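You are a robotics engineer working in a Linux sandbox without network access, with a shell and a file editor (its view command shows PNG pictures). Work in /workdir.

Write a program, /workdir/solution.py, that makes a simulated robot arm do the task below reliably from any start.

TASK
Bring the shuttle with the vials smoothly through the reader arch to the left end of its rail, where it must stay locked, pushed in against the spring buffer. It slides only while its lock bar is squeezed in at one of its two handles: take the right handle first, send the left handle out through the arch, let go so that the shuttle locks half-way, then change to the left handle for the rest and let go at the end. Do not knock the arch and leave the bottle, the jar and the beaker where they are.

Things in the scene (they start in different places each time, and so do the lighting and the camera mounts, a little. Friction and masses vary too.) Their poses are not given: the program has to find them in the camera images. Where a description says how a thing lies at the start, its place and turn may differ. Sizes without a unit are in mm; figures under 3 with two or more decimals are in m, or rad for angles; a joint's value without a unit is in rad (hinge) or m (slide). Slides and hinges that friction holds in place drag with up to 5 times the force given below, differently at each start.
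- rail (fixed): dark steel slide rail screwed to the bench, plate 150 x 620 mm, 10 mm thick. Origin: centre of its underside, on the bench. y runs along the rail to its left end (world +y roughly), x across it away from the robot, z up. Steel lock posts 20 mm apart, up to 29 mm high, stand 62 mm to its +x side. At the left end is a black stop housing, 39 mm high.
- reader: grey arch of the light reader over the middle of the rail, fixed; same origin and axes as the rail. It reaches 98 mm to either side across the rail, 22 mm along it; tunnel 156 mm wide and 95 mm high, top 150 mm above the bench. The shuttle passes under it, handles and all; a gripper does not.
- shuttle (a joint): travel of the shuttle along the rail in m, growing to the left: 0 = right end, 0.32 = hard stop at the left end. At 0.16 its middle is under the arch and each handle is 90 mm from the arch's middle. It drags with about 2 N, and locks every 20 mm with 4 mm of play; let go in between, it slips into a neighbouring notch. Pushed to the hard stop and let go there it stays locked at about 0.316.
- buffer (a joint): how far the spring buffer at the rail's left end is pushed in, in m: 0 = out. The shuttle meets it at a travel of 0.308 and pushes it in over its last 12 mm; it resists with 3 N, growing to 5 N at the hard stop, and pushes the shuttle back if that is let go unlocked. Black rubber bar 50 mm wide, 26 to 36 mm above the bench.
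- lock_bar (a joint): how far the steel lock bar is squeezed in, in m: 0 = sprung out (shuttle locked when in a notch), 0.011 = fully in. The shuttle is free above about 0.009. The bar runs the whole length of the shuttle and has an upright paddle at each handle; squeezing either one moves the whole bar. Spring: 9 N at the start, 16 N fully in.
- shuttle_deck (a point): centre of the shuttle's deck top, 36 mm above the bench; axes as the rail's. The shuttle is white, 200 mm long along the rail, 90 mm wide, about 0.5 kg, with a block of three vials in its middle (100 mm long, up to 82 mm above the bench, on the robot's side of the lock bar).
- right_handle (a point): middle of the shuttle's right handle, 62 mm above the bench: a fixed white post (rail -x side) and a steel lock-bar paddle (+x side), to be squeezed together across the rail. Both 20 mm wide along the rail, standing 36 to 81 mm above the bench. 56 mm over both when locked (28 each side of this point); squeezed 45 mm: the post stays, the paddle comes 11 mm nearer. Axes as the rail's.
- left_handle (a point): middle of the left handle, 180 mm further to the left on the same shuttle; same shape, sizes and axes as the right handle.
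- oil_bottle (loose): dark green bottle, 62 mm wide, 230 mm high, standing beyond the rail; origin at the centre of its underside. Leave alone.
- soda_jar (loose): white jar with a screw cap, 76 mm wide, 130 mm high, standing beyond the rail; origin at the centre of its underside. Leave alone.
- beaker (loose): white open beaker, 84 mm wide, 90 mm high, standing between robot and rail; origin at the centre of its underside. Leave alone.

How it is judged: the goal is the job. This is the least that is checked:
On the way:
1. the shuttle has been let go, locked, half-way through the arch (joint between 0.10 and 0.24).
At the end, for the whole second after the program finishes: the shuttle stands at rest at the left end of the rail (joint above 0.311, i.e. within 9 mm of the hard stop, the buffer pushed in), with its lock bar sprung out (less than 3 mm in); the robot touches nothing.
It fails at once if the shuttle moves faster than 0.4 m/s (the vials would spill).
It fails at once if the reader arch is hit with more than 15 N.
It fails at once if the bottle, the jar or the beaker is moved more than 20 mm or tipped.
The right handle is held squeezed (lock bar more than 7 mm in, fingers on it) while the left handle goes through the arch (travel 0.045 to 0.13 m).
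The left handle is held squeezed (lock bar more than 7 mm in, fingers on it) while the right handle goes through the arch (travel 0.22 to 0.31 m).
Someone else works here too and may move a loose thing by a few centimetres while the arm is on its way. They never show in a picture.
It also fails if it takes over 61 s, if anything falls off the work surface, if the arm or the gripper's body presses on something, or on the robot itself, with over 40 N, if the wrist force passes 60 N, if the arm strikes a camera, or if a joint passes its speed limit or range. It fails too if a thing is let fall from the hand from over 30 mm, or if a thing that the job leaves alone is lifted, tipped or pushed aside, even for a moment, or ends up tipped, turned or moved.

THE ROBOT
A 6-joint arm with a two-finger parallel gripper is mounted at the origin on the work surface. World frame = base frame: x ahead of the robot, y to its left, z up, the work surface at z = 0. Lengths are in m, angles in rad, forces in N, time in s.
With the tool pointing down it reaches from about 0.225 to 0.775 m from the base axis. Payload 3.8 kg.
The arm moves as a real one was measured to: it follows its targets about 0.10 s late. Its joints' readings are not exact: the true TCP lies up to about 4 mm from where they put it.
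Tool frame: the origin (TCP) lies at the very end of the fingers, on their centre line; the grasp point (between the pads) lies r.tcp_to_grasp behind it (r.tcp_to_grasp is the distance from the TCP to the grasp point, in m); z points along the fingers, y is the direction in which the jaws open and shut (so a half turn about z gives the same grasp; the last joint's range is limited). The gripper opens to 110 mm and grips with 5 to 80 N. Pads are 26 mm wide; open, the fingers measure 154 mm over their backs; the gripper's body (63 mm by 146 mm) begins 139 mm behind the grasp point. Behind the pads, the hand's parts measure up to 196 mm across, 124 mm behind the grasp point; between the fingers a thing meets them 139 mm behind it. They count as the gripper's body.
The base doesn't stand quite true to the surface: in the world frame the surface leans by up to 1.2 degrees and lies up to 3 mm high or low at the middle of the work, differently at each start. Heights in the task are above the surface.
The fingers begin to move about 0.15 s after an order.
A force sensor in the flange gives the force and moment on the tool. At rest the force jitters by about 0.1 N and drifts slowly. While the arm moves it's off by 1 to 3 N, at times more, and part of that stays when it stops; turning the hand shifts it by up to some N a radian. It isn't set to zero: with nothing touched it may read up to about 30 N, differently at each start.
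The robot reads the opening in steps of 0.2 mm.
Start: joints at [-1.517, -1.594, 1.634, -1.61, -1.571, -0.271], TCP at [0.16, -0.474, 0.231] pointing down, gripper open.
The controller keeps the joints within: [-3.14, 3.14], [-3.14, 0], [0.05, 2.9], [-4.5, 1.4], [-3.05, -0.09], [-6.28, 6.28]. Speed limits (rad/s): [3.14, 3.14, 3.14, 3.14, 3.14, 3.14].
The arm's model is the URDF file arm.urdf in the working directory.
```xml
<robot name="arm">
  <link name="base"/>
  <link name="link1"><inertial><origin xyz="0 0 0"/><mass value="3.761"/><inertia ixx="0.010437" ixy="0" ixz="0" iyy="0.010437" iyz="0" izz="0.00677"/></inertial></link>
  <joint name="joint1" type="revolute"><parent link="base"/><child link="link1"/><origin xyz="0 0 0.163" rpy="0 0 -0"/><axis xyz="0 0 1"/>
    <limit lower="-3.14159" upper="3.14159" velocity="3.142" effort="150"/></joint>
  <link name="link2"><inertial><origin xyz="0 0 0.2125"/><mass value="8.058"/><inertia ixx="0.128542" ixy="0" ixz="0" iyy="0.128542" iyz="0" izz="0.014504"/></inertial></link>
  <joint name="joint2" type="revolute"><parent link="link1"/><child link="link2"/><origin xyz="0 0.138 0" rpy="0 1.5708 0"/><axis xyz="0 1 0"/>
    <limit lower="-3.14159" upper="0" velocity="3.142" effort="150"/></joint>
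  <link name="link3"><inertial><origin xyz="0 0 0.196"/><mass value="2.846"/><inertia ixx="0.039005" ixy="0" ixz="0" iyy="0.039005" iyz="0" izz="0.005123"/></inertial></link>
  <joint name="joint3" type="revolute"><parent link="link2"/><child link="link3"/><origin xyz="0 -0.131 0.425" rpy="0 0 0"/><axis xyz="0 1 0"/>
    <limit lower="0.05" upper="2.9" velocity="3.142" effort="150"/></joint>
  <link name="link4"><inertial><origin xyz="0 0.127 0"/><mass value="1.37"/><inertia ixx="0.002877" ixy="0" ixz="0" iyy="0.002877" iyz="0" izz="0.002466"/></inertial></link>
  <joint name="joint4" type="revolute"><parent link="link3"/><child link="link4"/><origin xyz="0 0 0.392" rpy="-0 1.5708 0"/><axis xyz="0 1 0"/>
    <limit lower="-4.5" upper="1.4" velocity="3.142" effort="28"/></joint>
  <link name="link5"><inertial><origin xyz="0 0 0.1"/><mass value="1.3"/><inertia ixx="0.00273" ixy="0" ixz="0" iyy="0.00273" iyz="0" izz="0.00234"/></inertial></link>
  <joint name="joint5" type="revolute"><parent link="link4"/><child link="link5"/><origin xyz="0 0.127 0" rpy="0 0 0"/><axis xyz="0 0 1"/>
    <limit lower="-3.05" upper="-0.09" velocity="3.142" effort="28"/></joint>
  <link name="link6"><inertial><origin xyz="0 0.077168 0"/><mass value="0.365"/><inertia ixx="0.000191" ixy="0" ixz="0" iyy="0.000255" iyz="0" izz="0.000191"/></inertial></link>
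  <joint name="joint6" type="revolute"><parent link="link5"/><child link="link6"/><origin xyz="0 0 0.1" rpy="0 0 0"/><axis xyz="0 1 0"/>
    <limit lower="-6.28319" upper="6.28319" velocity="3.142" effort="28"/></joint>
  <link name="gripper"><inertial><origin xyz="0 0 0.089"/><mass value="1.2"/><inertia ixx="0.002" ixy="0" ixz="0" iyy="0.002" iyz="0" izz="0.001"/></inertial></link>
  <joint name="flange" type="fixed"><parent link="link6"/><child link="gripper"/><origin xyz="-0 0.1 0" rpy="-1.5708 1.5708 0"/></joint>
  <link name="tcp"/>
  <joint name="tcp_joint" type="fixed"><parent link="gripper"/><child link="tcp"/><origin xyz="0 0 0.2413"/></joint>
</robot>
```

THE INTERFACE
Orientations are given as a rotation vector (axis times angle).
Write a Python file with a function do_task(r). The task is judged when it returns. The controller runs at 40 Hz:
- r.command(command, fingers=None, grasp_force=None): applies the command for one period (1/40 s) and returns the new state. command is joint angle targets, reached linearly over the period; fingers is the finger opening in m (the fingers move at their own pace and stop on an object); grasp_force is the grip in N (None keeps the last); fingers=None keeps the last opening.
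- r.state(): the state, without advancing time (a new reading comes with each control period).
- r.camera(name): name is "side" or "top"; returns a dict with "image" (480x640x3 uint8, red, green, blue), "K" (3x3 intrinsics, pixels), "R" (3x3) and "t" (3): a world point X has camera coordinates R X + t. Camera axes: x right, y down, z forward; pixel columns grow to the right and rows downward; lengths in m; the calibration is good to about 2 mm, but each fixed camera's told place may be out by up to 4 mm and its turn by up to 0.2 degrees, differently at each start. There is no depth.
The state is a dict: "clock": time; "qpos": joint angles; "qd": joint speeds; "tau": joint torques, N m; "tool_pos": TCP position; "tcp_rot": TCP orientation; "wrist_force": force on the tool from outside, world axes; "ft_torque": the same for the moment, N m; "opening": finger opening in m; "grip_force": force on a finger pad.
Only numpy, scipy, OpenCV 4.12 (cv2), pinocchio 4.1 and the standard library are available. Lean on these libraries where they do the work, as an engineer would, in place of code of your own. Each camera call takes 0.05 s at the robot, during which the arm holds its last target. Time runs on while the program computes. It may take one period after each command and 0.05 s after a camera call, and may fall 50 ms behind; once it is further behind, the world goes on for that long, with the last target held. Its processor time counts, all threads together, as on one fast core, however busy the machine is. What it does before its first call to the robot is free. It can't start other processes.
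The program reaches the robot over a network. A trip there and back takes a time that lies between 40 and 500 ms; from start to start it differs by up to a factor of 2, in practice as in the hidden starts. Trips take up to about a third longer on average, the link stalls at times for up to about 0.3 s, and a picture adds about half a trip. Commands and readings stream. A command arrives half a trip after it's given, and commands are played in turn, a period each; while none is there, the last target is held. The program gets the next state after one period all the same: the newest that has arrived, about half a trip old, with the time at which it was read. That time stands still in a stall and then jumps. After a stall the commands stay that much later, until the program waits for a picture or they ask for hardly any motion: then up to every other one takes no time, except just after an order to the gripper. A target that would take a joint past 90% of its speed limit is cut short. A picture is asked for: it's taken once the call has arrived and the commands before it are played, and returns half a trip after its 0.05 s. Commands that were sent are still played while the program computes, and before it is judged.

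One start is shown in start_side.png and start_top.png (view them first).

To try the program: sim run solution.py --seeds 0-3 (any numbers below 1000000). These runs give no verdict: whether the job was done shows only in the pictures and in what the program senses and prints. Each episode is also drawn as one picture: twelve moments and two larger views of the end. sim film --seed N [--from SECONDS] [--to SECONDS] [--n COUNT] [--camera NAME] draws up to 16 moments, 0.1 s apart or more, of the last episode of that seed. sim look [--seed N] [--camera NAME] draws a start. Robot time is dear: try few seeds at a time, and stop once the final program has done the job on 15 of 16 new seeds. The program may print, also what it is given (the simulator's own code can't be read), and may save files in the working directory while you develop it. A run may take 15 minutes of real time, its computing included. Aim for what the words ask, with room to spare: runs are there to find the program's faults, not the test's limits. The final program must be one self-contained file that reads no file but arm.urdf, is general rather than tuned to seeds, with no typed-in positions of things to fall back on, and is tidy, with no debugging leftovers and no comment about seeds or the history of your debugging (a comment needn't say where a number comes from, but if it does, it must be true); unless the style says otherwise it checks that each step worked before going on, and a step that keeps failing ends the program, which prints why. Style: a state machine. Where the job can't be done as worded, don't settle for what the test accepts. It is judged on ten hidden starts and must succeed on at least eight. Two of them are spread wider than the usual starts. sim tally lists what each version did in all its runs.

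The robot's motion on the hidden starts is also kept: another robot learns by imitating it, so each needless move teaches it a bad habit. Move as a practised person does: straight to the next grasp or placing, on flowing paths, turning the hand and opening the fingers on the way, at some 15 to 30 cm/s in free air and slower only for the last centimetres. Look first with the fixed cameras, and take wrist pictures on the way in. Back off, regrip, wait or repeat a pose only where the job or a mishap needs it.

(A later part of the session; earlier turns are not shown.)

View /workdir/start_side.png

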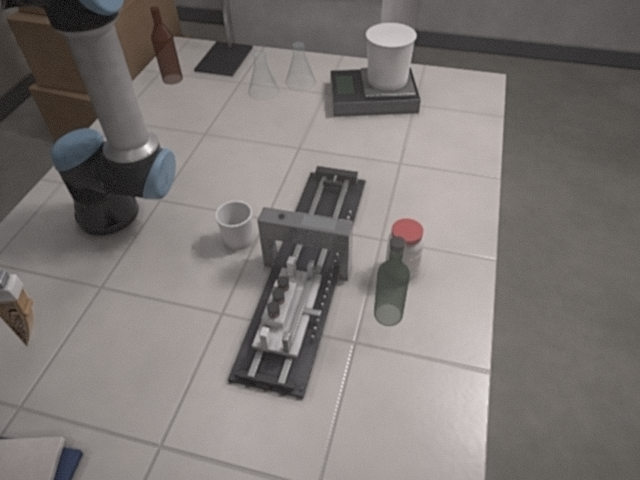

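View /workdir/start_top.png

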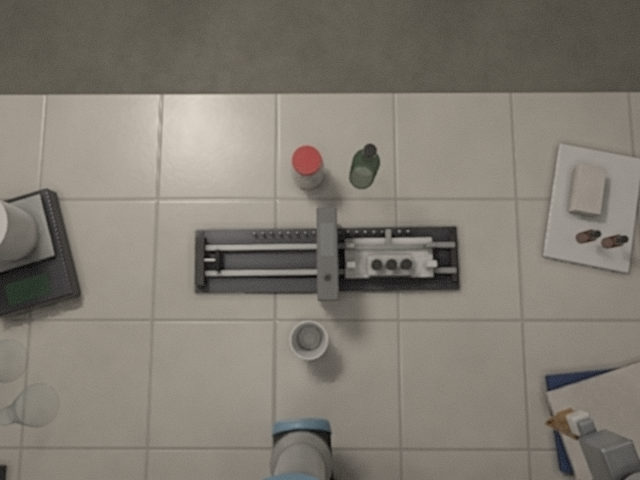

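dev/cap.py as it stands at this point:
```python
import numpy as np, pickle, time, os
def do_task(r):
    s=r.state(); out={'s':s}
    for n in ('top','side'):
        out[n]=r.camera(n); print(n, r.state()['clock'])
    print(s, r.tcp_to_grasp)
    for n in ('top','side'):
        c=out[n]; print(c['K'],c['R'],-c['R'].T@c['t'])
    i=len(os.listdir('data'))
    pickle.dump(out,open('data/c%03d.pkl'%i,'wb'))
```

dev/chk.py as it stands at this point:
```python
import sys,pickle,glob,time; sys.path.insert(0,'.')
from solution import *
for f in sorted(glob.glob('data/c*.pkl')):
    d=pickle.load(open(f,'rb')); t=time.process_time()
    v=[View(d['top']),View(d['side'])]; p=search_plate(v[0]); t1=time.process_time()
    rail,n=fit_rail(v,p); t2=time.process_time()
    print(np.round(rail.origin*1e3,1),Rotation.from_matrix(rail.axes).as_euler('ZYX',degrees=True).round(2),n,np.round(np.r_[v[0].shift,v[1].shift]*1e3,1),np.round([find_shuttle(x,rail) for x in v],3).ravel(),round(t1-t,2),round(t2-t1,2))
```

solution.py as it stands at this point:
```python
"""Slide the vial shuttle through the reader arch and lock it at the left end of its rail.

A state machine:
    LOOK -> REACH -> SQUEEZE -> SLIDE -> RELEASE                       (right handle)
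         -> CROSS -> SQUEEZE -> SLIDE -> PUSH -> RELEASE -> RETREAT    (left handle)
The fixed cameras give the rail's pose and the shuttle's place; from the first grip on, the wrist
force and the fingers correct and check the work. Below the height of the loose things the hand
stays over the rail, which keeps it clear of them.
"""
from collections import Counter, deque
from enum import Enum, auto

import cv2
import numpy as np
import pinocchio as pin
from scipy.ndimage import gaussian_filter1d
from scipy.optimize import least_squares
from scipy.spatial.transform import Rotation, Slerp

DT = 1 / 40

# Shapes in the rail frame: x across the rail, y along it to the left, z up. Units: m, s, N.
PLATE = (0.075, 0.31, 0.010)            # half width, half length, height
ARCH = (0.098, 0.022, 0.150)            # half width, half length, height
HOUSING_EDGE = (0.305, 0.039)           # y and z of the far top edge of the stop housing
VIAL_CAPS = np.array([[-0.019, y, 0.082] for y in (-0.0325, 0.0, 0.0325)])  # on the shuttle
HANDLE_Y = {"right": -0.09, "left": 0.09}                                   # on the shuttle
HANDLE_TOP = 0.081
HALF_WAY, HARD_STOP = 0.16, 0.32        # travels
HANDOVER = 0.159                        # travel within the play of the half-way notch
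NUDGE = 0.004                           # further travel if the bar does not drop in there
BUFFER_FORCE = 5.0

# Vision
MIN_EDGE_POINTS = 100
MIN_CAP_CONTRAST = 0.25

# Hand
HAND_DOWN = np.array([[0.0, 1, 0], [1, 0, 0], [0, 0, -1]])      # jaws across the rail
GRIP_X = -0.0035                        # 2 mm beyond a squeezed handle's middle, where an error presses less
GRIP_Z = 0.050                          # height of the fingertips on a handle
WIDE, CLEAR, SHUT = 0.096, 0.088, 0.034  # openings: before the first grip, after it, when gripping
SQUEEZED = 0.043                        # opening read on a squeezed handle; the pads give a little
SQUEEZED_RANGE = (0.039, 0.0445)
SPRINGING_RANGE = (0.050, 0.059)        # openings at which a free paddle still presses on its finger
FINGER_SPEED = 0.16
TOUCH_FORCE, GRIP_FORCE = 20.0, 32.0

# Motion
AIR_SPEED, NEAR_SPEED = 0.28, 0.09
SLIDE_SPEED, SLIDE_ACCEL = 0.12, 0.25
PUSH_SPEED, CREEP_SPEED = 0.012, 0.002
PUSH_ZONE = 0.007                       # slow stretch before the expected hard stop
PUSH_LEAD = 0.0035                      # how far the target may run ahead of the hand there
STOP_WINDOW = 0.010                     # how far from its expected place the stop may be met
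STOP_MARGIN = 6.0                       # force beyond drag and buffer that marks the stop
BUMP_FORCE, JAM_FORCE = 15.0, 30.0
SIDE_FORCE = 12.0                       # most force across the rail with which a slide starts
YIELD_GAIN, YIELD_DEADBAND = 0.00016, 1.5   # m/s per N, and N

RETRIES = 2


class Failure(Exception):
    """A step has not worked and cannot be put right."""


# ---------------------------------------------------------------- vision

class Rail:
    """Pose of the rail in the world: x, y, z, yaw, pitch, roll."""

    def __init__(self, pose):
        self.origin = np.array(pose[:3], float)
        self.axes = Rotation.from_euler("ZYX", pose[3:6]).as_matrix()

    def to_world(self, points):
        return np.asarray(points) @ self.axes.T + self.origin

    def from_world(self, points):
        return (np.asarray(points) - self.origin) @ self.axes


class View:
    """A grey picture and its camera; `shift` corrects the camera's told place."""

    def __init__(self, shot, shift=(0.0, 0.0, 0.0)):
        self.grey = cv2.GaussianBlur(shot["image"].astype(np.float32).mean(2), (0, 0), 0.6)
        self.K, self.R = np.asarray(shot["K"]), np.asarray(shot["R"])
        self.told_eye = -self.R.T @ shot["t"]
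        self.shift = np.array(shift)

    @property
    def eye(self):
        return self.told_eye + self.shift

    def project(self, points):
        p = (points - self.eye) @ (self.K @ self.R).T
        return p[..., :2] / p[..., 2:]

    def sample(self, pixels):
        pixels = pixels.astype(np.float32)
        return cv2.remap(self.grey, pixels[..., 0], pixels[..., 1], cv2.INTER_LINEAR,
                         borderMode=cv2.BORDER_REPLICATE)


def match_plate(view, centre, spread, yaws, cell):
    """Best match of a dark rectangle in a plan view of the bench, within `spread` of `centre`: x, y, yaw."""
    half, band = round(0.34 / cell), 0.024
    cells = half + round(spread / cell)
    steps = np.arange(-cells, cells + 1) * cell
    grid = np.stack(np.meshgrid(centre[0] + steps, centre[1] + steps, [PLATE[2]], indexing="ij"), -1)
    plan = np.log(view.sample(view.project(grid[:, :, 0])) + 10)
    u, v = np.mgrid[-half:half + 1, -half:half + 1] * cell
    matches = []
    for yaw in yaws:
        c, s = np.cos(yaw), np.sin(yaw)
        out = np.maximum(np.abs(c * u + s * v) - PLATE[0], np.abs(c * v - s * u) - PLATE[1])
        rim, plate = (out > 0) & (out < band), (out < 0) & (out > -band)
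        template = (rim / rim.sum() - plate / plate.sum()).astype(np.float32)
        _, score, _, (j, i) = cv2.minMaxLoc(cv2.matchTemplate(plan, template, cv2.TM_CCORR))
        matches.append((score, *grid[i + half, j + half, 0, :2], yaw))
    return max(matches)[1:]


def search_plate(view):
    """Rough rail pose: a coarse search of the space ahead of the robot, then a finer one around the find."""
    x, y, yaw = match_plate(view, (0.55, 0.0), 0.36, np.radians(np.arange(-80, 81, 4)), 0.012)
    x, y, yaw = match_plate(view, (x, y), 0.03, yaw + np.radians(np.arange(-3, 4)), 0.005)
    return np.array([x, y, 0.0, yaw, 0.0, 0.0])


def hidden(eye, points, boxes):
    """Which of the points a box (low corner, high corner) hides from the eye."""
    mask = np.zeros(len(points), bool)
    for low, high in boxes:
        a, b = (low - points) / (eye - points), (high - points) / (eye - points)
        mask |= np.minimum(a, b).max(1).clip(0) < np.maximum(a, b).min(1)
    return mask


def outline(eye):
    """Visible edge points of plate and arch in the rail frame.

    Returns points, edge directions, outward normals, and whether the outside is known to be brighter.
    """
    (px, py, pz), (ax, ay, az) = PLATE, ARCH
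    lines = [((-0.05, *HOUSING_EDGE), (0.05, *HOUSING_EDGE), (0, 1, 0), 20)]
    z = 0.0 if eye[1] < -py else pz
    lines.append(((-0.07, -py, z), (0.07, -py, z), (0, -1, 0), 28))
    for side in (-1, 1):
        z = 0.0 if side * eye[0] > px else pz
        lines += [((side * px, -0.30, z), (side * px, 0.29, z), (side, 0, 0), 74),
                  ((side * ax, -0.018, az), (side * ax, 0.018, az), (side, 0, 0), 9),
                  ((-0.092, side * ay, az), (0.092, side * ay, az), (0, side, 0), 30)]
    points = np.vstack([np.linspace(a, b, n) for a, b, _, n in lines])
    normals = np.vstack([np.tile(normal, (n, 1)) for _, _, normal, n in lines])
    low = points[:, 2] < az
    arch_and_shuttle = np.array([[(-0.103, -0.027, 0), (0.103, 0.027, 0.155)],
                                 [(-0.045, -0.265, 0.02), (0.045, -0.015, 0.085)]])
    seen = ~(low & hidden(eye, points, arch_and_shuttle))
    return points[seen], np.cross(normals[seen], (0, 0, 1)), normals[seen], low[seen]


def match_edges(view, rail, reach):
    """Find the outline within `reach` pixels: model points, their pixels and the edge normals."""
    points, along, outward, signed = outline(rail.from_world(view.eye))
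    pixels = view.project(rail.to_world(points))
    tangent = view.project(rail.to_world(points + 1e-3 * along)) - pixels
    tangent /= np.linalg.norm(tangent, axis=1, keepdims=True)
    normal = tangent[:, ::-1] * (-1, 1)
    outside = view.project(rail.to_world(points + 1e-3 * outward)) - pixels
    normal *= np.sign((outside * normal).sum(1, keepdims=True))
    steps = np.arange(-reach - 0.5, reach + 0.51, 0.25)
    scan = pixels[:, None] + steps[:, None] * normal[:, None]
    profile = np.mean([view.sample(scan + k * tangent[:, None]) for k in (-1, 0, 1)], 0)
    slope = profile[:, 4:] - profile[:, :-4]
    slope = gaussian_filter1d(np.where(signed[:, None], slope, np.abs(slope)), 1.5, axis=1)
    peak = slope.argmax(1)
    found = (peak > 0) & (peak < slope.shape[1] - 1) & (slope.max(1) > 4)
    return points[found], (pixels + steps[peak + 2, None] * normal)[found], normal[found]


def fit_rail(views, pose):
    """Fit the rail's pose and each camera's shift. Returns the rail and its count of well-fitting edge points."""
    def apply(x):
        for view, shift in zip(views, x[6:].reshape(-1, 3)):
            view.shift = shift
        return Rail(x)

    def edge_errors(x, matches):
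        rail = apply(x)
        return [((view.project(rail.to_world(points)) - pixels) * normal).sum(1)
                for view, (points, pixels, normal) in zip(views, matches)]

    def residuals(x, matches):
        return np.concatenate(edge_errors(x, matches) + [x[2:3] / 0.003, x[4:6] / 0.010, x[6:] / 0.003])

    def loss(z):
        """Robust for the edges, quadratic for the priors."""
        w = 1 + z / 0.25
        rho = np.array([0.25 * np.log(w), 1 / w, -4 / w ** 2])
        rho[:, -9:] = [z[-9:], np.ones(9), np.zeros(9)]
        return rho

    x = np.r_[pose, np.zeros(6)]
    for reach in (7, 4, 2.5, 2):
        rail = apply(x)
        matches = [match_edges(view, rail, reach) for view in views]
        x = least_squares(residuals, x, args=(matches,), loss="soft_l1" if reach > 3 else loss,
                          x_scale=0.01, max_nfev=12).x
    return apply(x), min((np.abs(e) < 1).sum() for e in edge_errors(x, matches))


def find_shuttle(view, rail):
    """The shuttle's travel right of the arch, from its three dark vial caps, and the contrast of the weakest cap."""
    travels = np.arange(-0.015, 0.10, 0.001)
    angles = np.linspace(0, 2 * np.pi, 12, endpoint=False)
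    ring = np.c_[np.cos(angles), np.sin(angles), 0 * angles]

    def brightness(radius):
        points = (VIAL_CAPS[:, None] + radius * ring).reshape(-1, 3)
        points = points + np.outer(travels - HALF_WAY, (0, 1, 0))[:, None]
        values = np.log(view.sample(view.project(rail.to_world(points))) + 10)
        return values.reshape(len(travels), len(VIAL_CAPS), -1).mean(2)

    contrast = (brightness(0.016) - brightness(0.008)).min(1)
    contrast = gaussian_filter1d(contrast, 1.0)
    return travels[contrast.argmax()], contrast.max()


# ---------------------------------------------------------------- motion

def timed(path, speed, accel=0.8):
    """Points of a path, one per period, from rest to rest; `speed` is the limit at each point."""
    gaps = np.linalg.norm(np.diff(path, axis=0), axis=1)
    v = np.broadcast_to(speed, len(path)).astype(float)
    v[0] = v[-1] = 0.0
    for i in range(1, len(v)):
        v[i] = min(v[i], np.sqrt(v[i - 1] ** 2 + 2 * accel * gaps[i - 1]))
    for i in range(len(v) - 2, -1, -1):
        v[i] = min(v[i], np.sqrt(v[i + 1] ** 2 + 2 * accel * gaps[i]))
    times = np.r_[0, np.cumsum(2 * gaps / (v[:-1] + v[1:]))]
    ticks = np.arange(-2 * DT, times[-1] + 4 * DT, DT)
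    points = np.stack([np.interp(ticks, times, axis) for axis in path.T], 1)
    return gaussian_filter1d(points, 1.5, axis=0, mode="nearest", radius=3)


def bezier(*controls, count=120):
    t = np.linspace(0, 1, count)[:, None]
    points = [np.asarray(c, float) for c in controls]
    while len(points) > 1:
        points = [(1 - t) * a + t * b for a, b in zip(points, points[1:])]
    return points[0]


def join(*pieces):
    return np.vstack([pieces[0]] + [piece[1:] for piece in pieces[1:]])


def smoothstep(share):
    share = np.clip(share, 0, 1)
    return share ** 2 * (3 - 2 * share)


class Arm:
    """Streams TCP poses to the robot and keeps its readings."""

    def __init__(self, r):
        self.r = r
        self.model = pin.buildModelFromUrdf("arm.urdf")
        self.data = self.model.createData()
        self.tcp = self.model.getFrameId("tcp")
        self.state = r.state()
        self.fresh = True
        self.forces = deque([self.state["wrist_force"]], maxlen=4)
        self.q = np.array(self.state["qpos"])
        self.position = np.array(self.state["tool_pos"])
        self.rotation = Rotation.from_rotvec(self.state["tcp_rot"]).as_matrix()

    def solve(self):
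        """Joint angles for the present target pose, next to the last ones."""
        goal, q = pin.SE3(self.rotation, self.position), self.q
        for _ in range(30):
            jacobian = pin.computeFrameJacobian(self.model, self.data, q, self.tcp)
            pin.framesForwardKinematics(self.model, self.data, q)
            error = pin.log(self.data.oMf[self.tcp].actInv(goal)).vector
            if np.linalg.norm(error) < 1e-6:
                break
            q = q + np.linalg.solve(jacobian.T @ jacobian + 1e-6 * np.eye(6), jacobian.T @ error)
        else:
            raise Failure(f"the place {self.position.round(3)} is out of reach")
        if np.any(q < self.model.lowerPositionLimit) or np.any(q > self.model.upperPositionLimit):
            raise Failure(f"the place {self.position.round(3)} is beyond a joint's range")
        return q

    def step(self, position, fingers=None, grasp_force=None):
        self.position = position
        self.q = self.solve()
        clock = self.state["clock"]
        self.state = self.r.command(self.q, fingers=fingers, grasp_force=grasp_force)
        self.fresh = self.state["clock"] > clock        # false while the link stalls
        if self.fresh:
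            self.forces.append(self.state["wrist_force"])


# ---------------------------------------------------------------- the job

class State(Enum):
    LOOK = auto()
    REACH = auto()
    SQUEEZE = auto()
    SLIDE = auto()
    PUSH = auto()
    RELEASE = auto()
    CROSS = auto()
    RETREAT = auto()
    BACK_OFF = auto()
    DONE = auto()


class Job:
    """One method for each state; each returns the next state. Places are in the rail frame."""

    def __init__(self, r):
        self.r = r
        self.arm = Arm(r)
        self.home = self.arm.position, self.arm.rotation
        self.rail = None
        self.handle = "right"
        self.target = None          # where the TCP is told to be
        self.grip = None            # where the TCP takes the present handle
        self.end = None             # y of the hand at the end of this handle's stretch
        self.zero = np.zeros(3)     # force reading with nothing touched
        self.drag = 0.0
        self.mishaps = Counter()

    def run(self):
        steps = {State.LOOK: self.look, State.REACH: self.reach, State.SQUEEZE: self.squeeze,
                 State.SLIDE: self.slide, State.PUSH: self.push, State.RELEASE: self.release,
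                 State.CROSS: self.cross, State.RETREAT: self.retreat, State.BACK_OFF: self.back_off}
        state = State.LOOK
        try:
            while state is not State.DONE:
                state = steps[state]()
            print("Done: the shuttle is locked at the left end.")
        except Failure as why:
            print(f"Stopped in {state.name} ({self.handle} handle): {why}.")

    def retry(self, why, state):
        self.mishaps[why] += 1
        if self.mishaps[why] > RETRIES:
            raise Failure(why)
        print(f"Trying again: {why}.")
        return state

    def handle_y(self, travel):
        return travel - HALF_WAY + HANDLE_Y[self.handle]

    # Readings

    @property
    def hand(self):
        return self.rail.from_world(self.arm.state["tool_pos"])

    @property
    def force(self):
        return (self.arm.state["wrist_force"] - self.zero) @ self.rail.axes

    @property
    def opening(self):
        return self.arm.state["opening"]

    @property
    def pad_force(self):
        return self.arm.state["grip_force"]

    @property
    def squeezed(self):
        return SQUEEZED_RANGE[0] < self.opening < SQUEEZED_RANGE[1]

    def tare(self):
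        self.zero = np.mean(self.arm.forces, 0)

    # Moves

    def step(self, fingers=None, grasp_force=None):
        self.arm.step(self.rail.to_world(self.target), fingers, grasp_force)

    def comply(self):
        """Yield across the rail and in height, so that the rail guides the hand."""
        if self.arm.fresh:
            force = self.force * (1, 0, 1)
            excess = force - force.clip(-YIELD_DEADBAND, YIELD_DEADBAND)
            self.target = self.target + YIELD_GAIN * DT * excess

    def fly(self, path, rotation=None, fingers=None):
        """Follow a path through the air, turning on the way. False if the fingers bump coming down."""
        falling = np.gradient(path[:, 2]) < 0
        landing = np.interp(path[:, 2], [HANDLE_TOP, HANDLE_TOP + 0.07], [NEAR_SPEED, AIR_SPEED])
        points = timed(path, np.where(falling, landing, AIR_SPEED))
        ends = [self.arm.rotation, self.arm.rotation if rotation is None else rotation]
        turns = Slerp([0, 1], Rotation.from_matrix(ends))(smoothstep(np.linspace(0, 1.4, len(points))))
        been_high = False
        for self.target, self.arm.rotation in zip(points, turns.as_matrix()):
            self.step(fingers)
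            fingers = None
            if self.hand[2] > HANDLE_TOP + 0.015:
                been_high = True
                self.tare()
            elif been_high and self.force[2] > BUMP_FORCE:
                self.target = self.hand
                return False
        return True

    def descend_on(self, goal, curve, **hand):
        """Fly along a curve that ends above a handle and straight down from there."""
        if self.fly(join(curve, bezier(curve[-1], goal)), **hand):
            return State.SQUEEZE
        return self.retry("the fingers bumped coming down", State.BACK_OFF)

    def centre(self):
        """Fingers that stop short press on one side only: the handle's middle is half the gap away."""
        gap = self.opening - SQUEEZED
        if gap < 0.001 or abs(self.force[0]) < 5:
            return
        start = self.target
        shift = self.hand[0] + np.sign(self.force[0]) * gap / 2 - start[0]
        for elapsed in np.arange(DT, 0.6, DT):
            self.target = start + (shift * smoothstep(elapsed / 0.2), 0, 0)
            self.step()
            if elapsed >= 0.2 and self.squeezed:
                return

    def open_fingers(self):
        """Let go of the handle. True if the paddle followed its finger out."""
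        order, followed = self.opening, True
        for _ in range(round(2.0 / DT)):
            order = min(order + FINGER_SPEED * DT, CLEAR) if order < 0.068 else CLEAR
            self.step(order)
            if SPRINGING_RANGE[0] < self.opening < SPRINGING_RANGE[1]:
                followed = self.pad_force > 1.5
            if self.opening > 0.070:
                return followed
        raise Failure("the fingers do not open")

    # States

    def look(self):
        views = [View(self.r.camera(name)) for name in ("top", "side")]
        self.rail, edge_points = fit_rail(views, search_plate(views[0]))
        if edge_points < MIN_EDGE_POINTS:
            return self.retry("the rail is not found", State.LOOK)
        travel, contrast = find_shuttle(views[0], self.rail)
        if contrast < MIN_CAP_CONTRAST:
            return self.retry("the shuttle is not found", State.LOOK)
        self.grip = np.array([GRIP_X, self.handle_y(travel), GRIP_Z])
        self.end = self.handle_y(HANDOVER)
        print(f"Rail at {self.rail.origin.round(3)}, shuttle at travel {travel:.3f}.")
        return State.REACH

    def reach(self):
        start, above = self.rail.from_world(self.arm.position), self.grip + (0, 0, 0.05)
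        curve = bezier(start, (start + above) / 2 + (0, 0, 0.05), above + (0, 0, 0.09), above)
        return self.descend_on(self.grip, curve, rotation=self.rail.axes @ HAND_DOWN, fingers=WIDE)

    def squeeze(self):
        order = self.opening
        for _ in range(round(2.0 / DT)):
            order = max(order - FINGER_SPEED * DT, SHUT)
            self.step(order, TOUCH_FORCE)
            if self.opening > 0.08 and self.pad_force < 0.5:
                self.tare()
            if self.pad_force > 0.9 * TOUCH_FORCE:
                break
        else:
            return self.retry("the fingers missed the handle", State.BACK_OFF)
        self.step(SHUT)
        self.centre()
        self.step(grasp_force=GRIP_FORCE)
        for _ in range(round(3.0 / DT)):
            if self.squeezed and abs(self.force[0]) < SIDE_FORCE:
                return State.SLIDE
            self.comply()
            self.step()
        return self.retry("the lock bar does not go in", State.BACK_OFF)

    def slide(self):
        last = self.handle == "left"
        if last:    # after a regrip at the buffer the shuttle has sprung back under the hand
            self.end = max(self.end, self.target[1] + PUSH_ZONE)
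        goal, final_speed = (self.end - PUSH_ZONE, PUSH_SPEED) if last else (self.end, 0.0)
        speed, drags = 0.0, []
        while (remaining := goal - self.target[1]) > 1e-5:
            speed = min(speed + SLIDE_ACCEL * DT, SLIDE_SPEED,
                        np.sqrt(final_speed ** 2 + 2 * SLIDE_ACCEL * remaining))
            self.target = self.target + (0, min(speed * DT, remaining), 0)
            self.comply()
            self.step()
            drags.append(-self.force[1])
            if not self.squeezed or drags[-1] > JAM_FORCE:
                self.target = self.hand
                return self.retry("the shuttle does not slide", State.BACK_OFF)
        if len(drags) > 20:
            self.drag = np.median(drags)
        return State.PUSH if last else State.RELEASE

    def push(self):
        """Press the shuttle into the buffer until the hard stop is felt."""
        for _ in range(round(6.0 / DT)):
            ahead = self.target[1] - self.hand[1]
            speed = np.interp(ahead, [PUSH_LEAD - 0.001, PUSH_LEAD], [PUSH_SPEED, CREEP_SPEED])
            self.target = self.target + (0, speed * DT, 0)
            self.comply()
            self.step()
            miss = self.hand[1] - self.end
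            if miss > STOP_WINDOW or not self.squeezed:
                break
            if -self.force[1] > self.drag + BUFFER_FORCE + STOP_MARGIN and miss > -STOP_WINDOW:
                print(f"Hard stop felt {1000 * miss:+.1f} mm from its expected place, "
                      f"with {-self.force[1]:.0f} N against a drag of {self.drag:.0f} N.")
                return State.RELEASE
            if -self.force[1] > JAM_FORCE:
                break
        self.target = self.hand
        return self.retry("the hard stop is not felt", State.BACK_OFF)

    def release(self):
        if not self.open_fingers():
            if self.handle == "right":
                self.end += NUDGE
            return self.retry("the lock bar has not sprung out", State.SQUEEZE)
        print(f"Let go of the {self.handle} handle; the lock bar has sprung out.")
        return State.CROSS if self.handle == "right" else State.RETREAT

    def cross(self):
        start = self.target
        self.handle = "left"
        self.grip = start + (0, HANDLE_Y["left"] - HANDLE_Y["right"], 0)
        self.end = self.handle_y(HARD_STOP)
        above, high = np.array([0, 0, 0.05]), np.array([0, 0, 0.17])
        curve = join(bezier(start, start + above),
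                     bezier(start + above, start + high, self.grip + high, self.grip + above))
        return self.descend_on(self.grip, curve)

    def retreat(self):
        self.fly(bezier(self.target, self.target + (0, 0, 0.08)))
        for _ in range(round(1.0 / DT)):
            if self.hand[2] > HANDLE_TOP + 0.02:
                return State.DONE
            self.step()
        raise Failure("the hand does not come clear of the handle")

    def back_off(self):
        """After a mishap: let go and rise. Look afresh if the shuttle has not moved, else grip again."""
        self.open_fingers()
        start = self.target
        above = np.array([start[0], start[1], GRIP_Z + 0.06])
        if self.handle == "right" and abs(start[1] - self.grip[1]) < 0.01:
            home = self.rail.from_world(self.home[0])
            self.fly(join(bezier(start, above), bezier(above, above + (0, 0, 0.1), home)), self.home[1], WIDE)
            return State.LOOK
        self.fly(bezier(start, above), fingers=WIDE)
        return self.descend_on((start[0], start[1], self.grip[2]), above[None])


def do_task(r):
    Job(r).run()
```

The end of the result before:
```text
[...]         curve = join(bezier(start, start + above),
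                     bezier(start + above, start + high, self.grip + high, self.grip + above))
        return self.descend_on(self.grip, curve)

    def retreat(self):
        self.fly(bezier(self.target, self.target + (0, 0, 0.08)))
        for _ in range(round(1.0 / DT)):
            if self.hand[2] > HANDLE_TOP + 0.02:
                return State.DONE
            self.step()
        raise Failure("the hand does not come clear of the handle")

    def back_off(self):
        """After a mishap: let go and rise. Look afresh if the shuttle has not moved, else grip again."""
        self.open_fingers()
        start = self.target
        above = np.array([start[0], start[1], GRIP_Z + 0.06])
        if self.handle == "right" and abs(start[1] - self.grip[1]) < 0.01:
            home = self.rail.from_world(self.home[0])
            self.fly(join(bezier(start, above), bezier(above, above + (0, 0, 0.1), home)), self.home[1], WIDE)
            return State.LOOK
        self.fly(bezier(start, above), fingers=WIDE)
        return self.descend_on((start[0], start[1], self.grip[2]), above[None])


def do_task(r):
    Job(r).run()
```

```bash
cd /workdir; cat > dev/cap.py <<'E'
import pickle
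def do_task(r):
    out={n:r.camera(n) for n in ('top','side')}
    i=int(abs(out['top']['t'][0])*1e9)%900000+100000
    pickle.dump(out,open('data/c%d.pkl'%i,'wb')); print('id',i)
E
sim run dev/cap.py --seeds 100-135 | grep -E "^seed|id" | paste - - | awk '{printf "%s%s ",$2,$NF}'; echo
cat > dev/chk.py <<'E'
import sys,pickle,glob,time; sys.path.insert(0,'.')
from solution import *
np.set_printoptions(suppress=True,linewidth=200)
ims=[]
for f in sorted(glob.glob('data/c*.pkl')):
    d=pickle.load(open(f,'rb'))
    v=[View(d['top']),View(d['side'])]; p=search_plate(v[0])
    rail,n=fit_rail(v,p); s,c=find_shuttle(v[0],rail)
    print(f[5:-4],np.round(rail.origin*1e3),Rotation.from_matrix(rail.axes).as_euler('ZYX',degrees=True).round(2),n,np.round(np.r_[v[0].shift,v[1].shift]*1e3,1),'s %.3f c %.2f'%(s,c),'r %.2f'%np.hypot(*rail.to_world([0,.25,0])[:2]),'coarse err %.0f'%(1e3*np.linalg.norm(p[:2]-rail.origin[:2])))
    U,V=np.meshgrid(np.arange(.1,-.1,-.0014),np.arange(.33,-.33,-.0014),indexing='ij')
    uv=v[0].project(rail.to_world(np.stack([U,V,0*U+.082],-1))).astype(np.float32)
    im=cv2.remap(d['top']['image'][:,:,::-1].copy(),uv[...,0],uv[...,1],cv2.INTER_CUBIC)
    for y in (-.09,0,.09): cv2.circle(im,(round((.33-(s-.16+y))/.0014),round(.119/.0014)),2,(0,0,255),-1)
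    ims.append(im)
while len(ims)%4: ims.append(0*ims[0])
cv2.imwrite('pics/all.png',np.vstack([np.hstack(ims[i:i+4]) for i in range(0,len(ims),4)]))
E
python3 dev/chk.py
```

View /workdir/pics/all.png

```text
100:427159 101:511131 102:673542 103:721740 104:998160 105:851814 106:948812 107:717782 108:124459 109:519172 110:977620 111:116781 112:588769 113:112576 114:132190 115:265946 116:359066 117:308507 118:904770 119:307231 120:856560 121:209418 122:475983 123:133393 124:210248 125:987713 126:714893 127:230511 128:727654 129:375760 130:622941 131:574544 132:187334 133:893929 134:429351 135:593678 
c000 [ 545. -122.    0.] [-42.4    0.21   0.23] 192 [-2.7 -0.1  0.5  2.7  0.1 -0.9] s 0.040 c 0.53 r 0.72 coarse err 5
c001 [493. 110.  -2.] [ 9.62  0.92 -0.08] 190 [ 1.4 -3.  -0.1 -1.4  3.   1.8] s 0.016 c 0.51 r 0.58 coarse err 5
c002 [452.   1.  -1.] [23.87 -0.33  0.69] 177 [ 0.1 -1.   2.6 -0.1  1.  -2.1] s 0.019 c 0.63 r 0.42 coarse err 3
c003 [461. -27.  -2.] [12.07 -0.4   0.47] 214 [-0.4  1.8 -0.6  0.4 -1.8  2.8] s 0.017 c 0.64 r 0.46 coarse err 4
c004 [537. -41.  -4.] [-11.62  -0.91   0.09] 181 [ 0.3  1.8 -0.2 -0.3 -1.8  4. ] s 0.000 c 0.62 r 0.62 coarse err 2
c005 [445.  78.  -0.] [41.78  0.27  0.26] 169 [-0.6  1.1  1.   0.6 -1.1 -0.7] s 0.040 c 0.62 r 0.38 coarse err 2
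c006 [651. 102.  -1.] [-13.22   0.15  -0.14] 194 [ 0.7  3.7 -0.4 -0.7 -3.7  1.9] s 0.019 c 0.51 r 0.79 coarse err 1
c007 [634.  99.   1.] [-12.45  -0.55   0.88] 190 [-1.1  2.  -0.5  1.1 -2.  -0.4] s 0.037 c 0.58 r 0.77 coarse err 3
c008 [595.  96.  -3.] [-15.54   0.29  -0.08] 201 [-1.4  0.6 -1.1  1.4 -0.6  4.1] s 0.020 c 0.54 r 0.74 coarse err 3
c009 [600. -32.  -1.] [20.97  0.48 -0.29] 191 [-4.4 -0.2  2.8  4.4  0.2 -1.3] s 0.038 c 0.47 r 0.55 coarse err 7
c010 [622. -23.   1.] [-10.64   0.45   0.23] 159 [-1.7  2.5  1.9  1.7 -2.5 -2.9] s 0.039 c 0.58 r 0.70 coarse err 5
c011 [605.  66.  -3.] [-6.2  -0.33 -0.26] 200 [ 1.7  1.   2.7 -1.7 -1.   0.5] s 0.041 c 0.56 r 0.71 coarse err 2
c112576 [565.  41.  -1.] [-3.7   0.14  0.56] 216 [-3.9  1.2 -0.9  3.9 -1.2  2.1] s 0.020 c 0.59 r 0.65 coarse err 4
c116781 [632. -92.  -0.] [-18.09  -0.43  -0.18] 197 [ 1.6  3.8 -0.2 -1.6 -3.8  0.7] s 0.040 c 0.49 r 0.72 coarse err 5
c124459 [557.  89.   1.] [32.46 -0.78  0.03] 189 [ 0.7  3.9 -0.7 -0.7 -3.9 -0.4] s 0.020 c 0.57 r 0.52 coarse err 4
c132190 [ 560. -131.    0.] [ 4.56 -0.04 -0.9 ] 192 [ 1.7  3.7  2.  -1.7 -3.7 -2.4] s 0.021 c 0.55 r 0.55 coarse err 8
c133393 [489. -21.   1.] [-0.56  0.32  0.4 ] 187 [-0.7 -1.4 -0.3  0.7  1.4 -0.8] s 0.019 c 0.64 r 0.54 coarse err 4
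c187334 [487.  83.   1.] [ 6.39 -0.11 -0.49] 203 [-2.3  2.7  0.4  2.3 -2.7 -1.7] s 0.036 c 0.52 r 0.57 coarse err 7
c209418 [594.  26.  -1.] [-13.25  -0.     0.2 ] 193 [ 1.9  3.9 -0.1 -1.9 -3.9  1.2] s 0.017 c 0.61 r 0.70 coarse err 3
c210248 [673. -75.  -3.] [-19.88   0.94   0.23] 208 [-5.8  3.  -0.6  5.8 -3.   4. ] s 0.021 c 0.47 r 0.77 coarse err 4
c230511 [576.  49.  -1.] [ 6.66 -0.4   0.07] 200 [-1.   1.4  0.7  1.  -1.4  0.3] s 0.017 c 0.49 r 0.62 coarse err 2
c265946 [600. -57.  -3.] [-1.42  0.51 -0.33] 204 [-0.9 -1.8  1.7  0.9  1.8  1.4] s 0.001 c 0.71 r 0.64 coarse err 3
c307231 [616. -91.  -3.] [ 2.46 -0.13  0.47] 219 [ 0.1  0.9  1.4 -0.1 -0.9  1.8] s 0.038 c 0.49 r 0.63 coarse err 2
c308507 [678.  77.  -1.] [-10.63   0.36   0.98] 197 [ 1.2  0.6 -0.3 -1.2 -0.6  1.5] s 0.017 c 0.55 r 0.79 coarse err 3
c359066 [535. -33.   1.] [-24.07  -0.34   0.2 ] 198 [ 2.3 -0.8  0.3 -2.3  0.8 -1. ] s 0.017 c 0.50 r 0.67 coarse err 3
c375760 [587. -57.  -1.] [12.06 -0.73  0.2 ] 218 [-0.3 -0.9 -0.7  0.3  0.9  1.8] s 0.039 c 0.56 r 0.57 coarse err 4
c427159 [643.  10.  -3.] [-12.06   0.51  -0.35] 192 [-0.6  2.7  0.4  0.6 -2.7  2.9] s 0.021 c 0.44 r 0.74 coarse err 4
c429351 [646. 143.  -4.] [12.78  0.66  0.9 ] 209 [ 2.4  2.9  0.7 -2.4 -2.9  3.1] s 0.040 c 0.46 r 0.71 coarse err 5
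c475983 [467.  -9.  -2.] [-2.23 -0.09 -0.59] 183 [ 2.7 -0.1  0.4 -2.7  0.1  1.6] s 0.041 c 0.52 r 0.53 coarse err 2
c511131 [ 471. -129.   -5.] [-24.62  -1.3    0.14] 208 [-1.3  0.4 -0.1  1.3 -0.4  5.5] s 0.021 c 0.36 r 0.58 coarse err 4
c519172 [464.  91.  -2.] [18.69  0.02 -1.07] 204 [-0.2  6.6  1.   0.2 -6.6  1.2] s 0.037 c 0.60 r 0.50 coarse err 7
c574544 [646.  27.  -5.] [-2.44  0.62 -0.14] 210 [ 0.1  2.7  1.9 -0.1 -2.7  2.7] s 0.041 c 0.54 r 0.71 coarse err 3
c588769 [513. 104.  -6.] [31.71 -0.05 -0.75] 208 [-0.3 -0.4 -0.1  0.3  0.4  5.8] s 0.037 c 0.66 r 0.50 coarse err 2
c593678 [501.  26.  -0.] [17.87  0.41 -1.16] 155 [ 1.1  3.9  1.9 -1.1 -3.9 -1.9] s 0.040 c 0.43 r 0.50 coarse err 9
c622941 [ 621. -150.   -1.] [-14.78  -0.16   0.17] 150 [ 0.  -3.2  2.9 -0.   3.2 -2.2] s 0.037 c 0.60 r 0.69 coarse err 6
c673542 [567. -76.  -4.] [-3.91  0.06  0.81] 222 [-1.7 -2.1 -2.7  1.7  2.1  6.2] s 0.022 c 0.26 r 0.61 coarse err 6
c714893 [533. -83.  -1.] [-26.17  -0.39  -0.84] 196 [-1.2  2.3 -1.4  1.2 -2.3  2.3] s 0.037 c 0.61 r 0.66 coarse err 3
c717782 [665.  58.  -5.] [-8.19 -0.27 -0.51] 201 [-2.6  4.9  1.5  2.6 -4.9  3.6] s 0.020 c 0.54 r 0.76 coarse err 3
c721740 [581. 160.  -3.] [-8.08 -0.42  0.24] 192 [-4.7  0.4  3.5  4.7 -0.4 -0.5] s 0.016 c 0.68 r 0.74 coarse err 5
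c727654 [588.  26.  -3.] [-8.07 -0.06  0.24] 190 [-1.8  1.5 -2.3  1.8 -1.5  5.4] s 0.002 c 0.56 r 0.68 coarse err 4
c851814 [629. 109.  -1.] [9.44 0.48 0.09] 179 [-4.1 -2.2  0.5  4.1  2.2  0.9] s 0.020 c 0.48 r 0.69 coarse err 4
c856560 [ 627. -117.   -6.] [-13.09  -0.03  -0.61] 198 [-2.9  2.3 -0.1  2.9 -2.3  6.2] s 0.022 c 0.40 r 0.70 coarse err 2
c893929 [636.  66.  -2.] [ 4.54 -0.11 -0.76] 184 [-1.6 -2.5 -0.3  1.6  2.5  2.3] s 0.015 c 0.39 r 0.69 coarse err 2
c904770 [602. -15.  -0.] [ 1.61 -0.18  0.3 ] 180 [ 3.6 -1.4  1.2 -3.6  1.4 -1. ] s 0.017 c 0.51 r 0.64 coarse err 4
c948812 [544. -37.  -3.] [31.23 -1.   -0.2 ] 182 [ 0.8  0.5  0.6 -0.8 -0.5  2.6] s 0.001 c 0.62 r 0.45 coarse err 4
c977620 [507. 130.  -4.] [37.55 -0.75 -0.26] 192 [ 4.4  2.3  1.5 -4.4 -2.3  2.9] s 0.019 c 0.52 r 0.48 coarse err 6
c987713 [624. -75.   0.] [-23.16  -0.52   0.08] 170 [ 2.   0.9 -0.6 -2.  -0.9  0.4] s 0.040 c 0.48 r 0.74 coarse err 3
c998160 [580.  41.  -4.] [-20.07   0.53   0.34] 209 [-1.8  1.7  2.2  1.8 -1.7  1.7] s 0.019 c 0.69 r 0.72 coarse err 2
```

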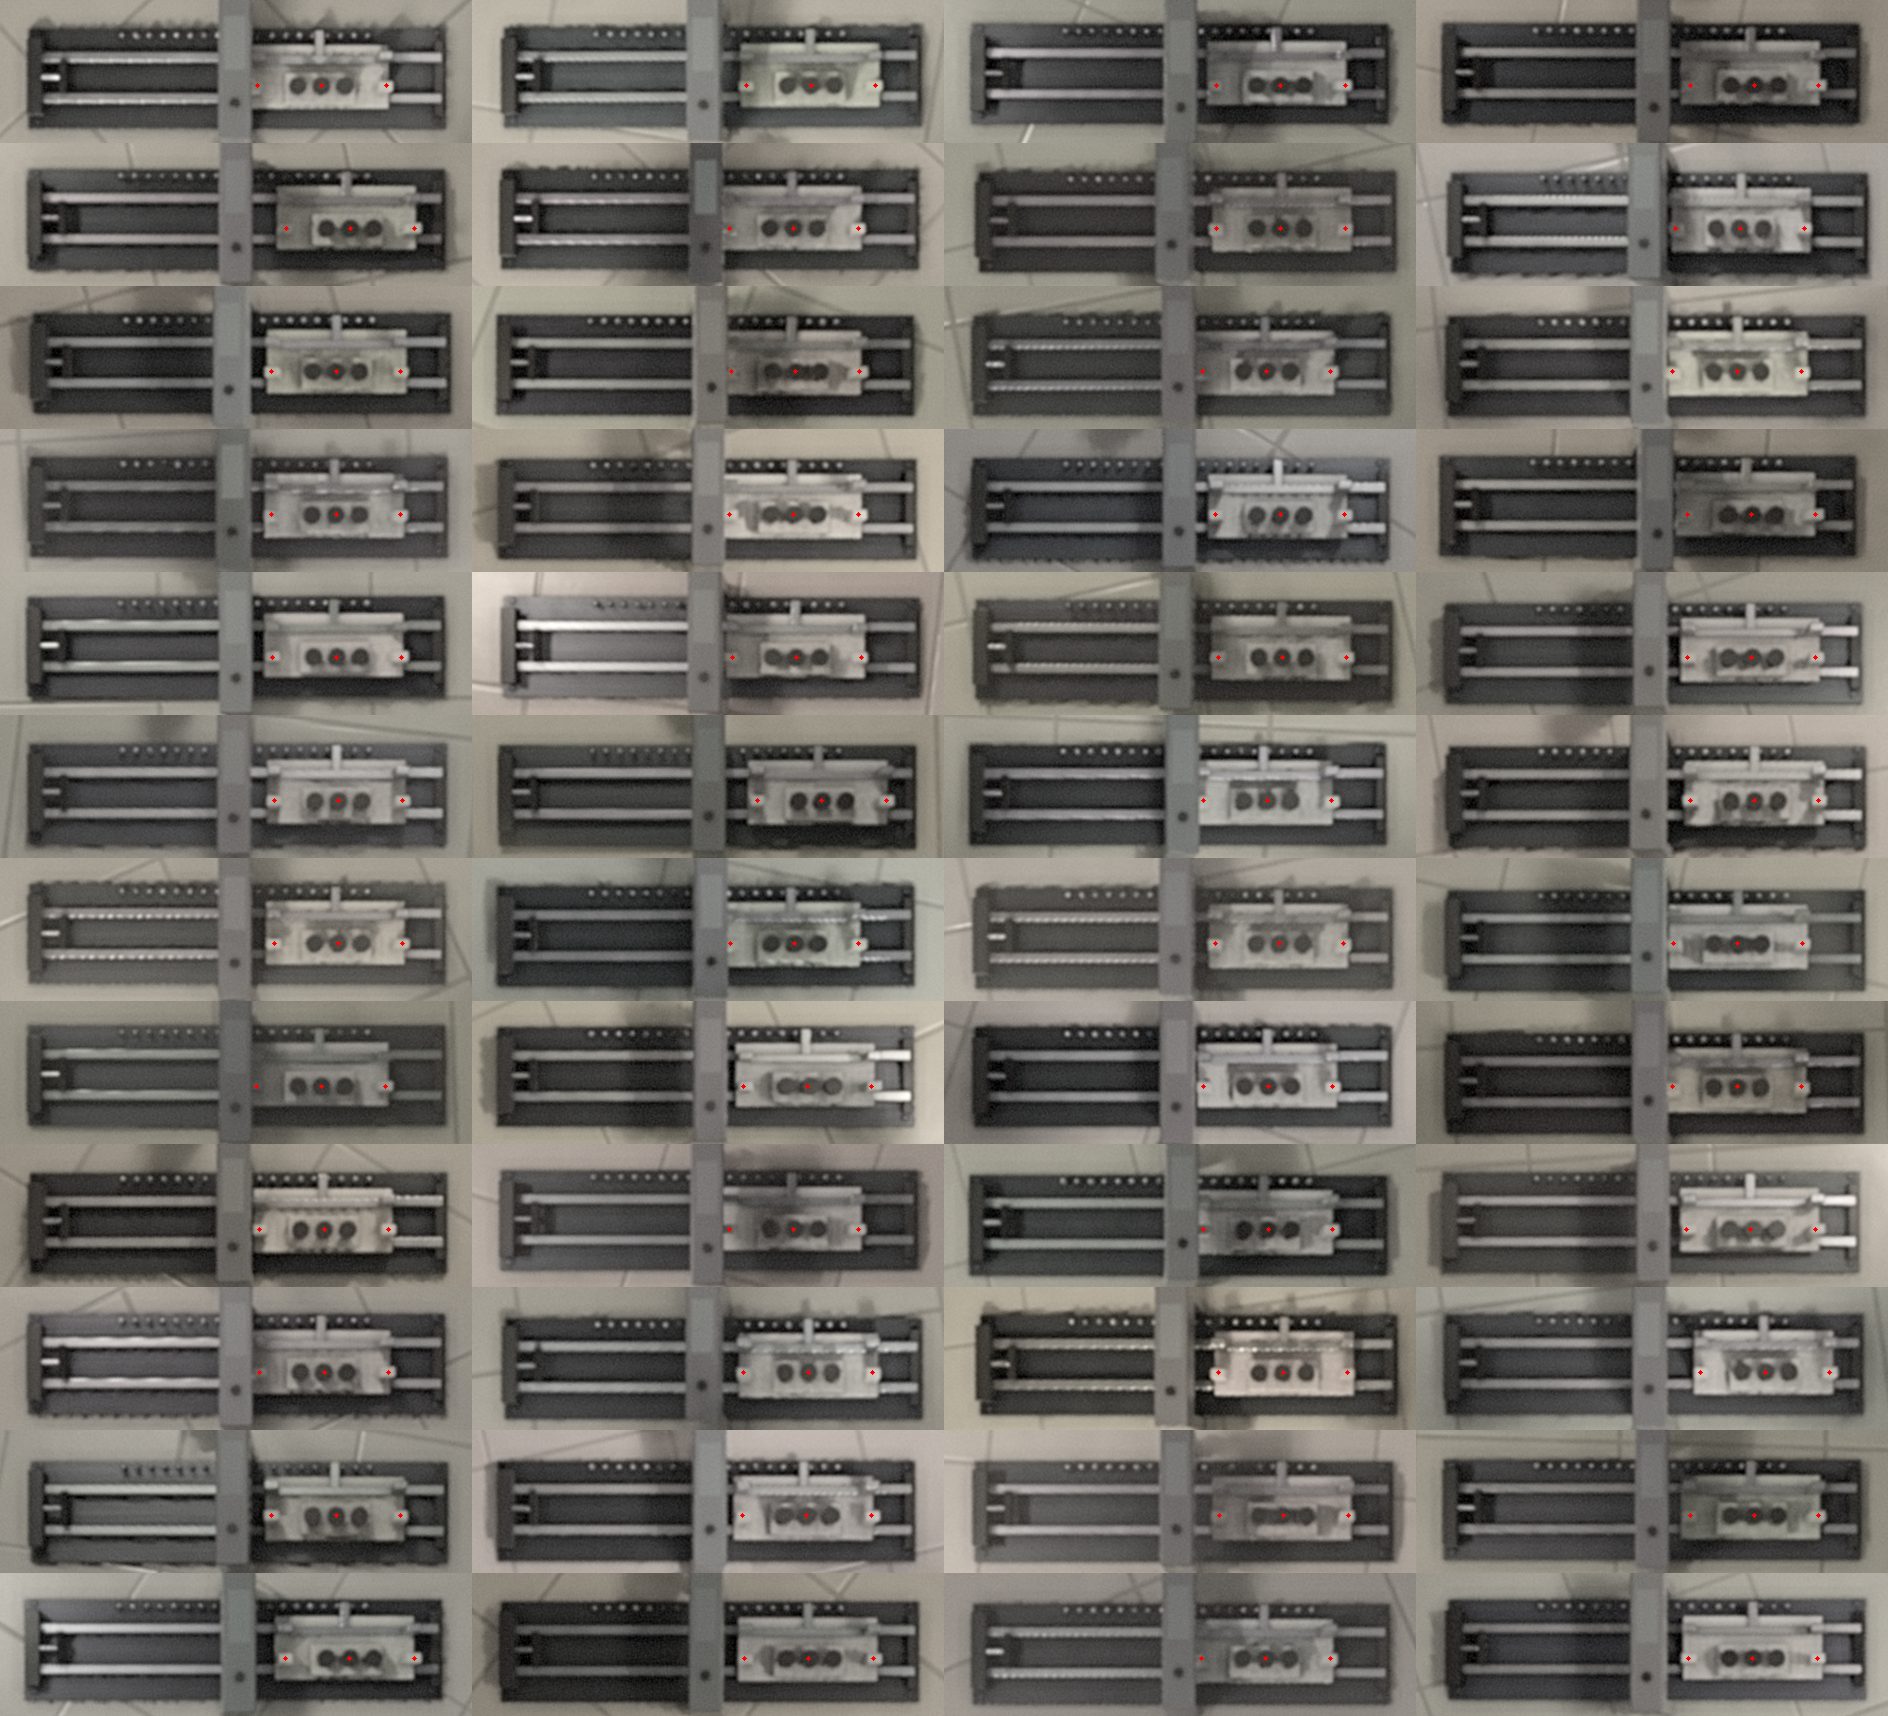

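```bash
cd /workdir; cp solution.py dev/prev.py; python3 - <<'E'
s=open('solution.py').read()
def rep(a,b):
    global s
    assert s.count(a)==1,a
    s=s.replace(a,b)
a=s.index('def find_shuttle'); b=s.index('# ---------------------------------------------------------------- motion')
s=s[:a]+'''def find_shuttle(view, rail):
    """The shuttle's travel right of the arch, and the mean contrast of its marks there.

    The marks are the three dark vial caps, the white deck's right end and the bright lock tongue.
    """
    travels = np.arange(-0.015, 0.10, 0.001)
    angles = np.linspace(0, 2 * np.pi, 12, endpoint=False)
    ring = np.c_[np.cos(angles), np.sin(angles), 0 * angles]
    across, along = np.outer([-0.003, 0, 0.003], (1, 0, 0)), np.array([0, 1, 0])

    def brightness(points):
        points = points + np.outer(travels - HALF_WAY, along)[:, None]
        return np.log(view.sample(view.project(rail.to_world(points))) + 10).mean(1)

    marks = [(cap + 0.016 * ring, cap + 0.008 * ring) for cap in VIAL_CAPS]
    marks.append((DECK_END + across + 0.004 * along, DECK_END + across - 0.004 * along))
    marks.append((TONGUE + across, np.vstack([TONGUE + across + y * along for y in (-0.01, 0.01)])))
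    contrast = np.mean([brightness(light) - brightness(dark) for light, dark in marks], 0)
    contrast = gaussian_filter1d(contrast, 1.0)
    return travels[contrast.argmax()], contrast.max()


'''+s[b:]
rep('''VIAL_CAPS = np.array([[-0.019, y, 0.082] for y in (-0.0325, 0.0, 0.0325)])  # on the shuttle
HANDLE_Y = {"right": -0.09, "left": 0.09}                                   # on the shuttle
HANDLE_TOP = 0.081
''','''
# The shuttle, with y from its middle
VIAL_CAPS = np.array([[-0.019, y, 0.082] for y in (-0.0325, 0.0, 0.0325)])
DECK_END = np.array([0.003, -0.100, 0.036])
TONGUE = np.array([0.053, 0.0, 0.036])
HANDLE_Y = {"right": -0.09, "left": 0.09}
HANDLE_TOP = 0.081
''')
s=s.replace("MIN_CAP_CONTRAST","MIN_CONTRAST")
rep('''    """Fit the rail's pose and each camera's shift. Returns the rail and its count of well-fitting edge points."""''','''    """Fit the rail's pose and each camera's shift.

    Returns the rail and the number of edge points that fit within a pixel in the first view.
    """''')
rep("min((np.abs(e) < 1).sum() for e in edge_errors(x, matches))","(np.abs(edge_errors(x, matches)[0]) < 1).sum()")
rep("def __init__(self, shot, shift=(0.0, 0.0, 0.0)):","def __init__(self, shot):")
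rep("np.array(shift)","np.zeros(3)")
rep('''Below the height of the loose things the hand
stays over the rail, which keeps it clear of them.''','''The hand comes in from the right end and then
stays over the rail, which keeps it clear of the loose things beside the arch.''')
rep("MIN_EDGE_POINTS = 100","MIN_EDGE_POINTS = 120")
open('solution.py','w').write(s)
E
cat > dev/c2.py <<'E'
import sys,pickle,glob; sys.path[:0]=['.','dev']
import prev
g={}; exec(open('solution.py').read().replace("return travels[contrast.argmax()], contrast.max()","return travels,contrast"),g); np=g['np']
o=[]
for f in sorted(glob.glob('data/c*.pkl')):
    d=pickle.load(open(f,'rb')); v=[g['View'](d['top']),g['View'](d['side'])]
    rail,n=g['fit_rail'](v,g['search_plate'](v[0])); t,c=g['find_shuttle'](v[0],rail); s=t[c.argmax()]
    o.append((n,1e3*(s-prev.find_shuttle(v[0],rail)[0]),c.max(),c[abs(t-s)>.012].max(),c.max()-c[abs(t-s)>.012].max()))
o=np.array(o); print(o.min(0).round(2),o.mean(0).round(2),o.max(0).round(2))
E
python3 dev/c2.py
```

```text
[ 1.79e+02 -4.00e+00  4.30e-01  1.50e-01  2.40e-01] [218.54  -1.1    0.7    0.27   0.43] [248.     0.     0.86   0.36   0.58]
```

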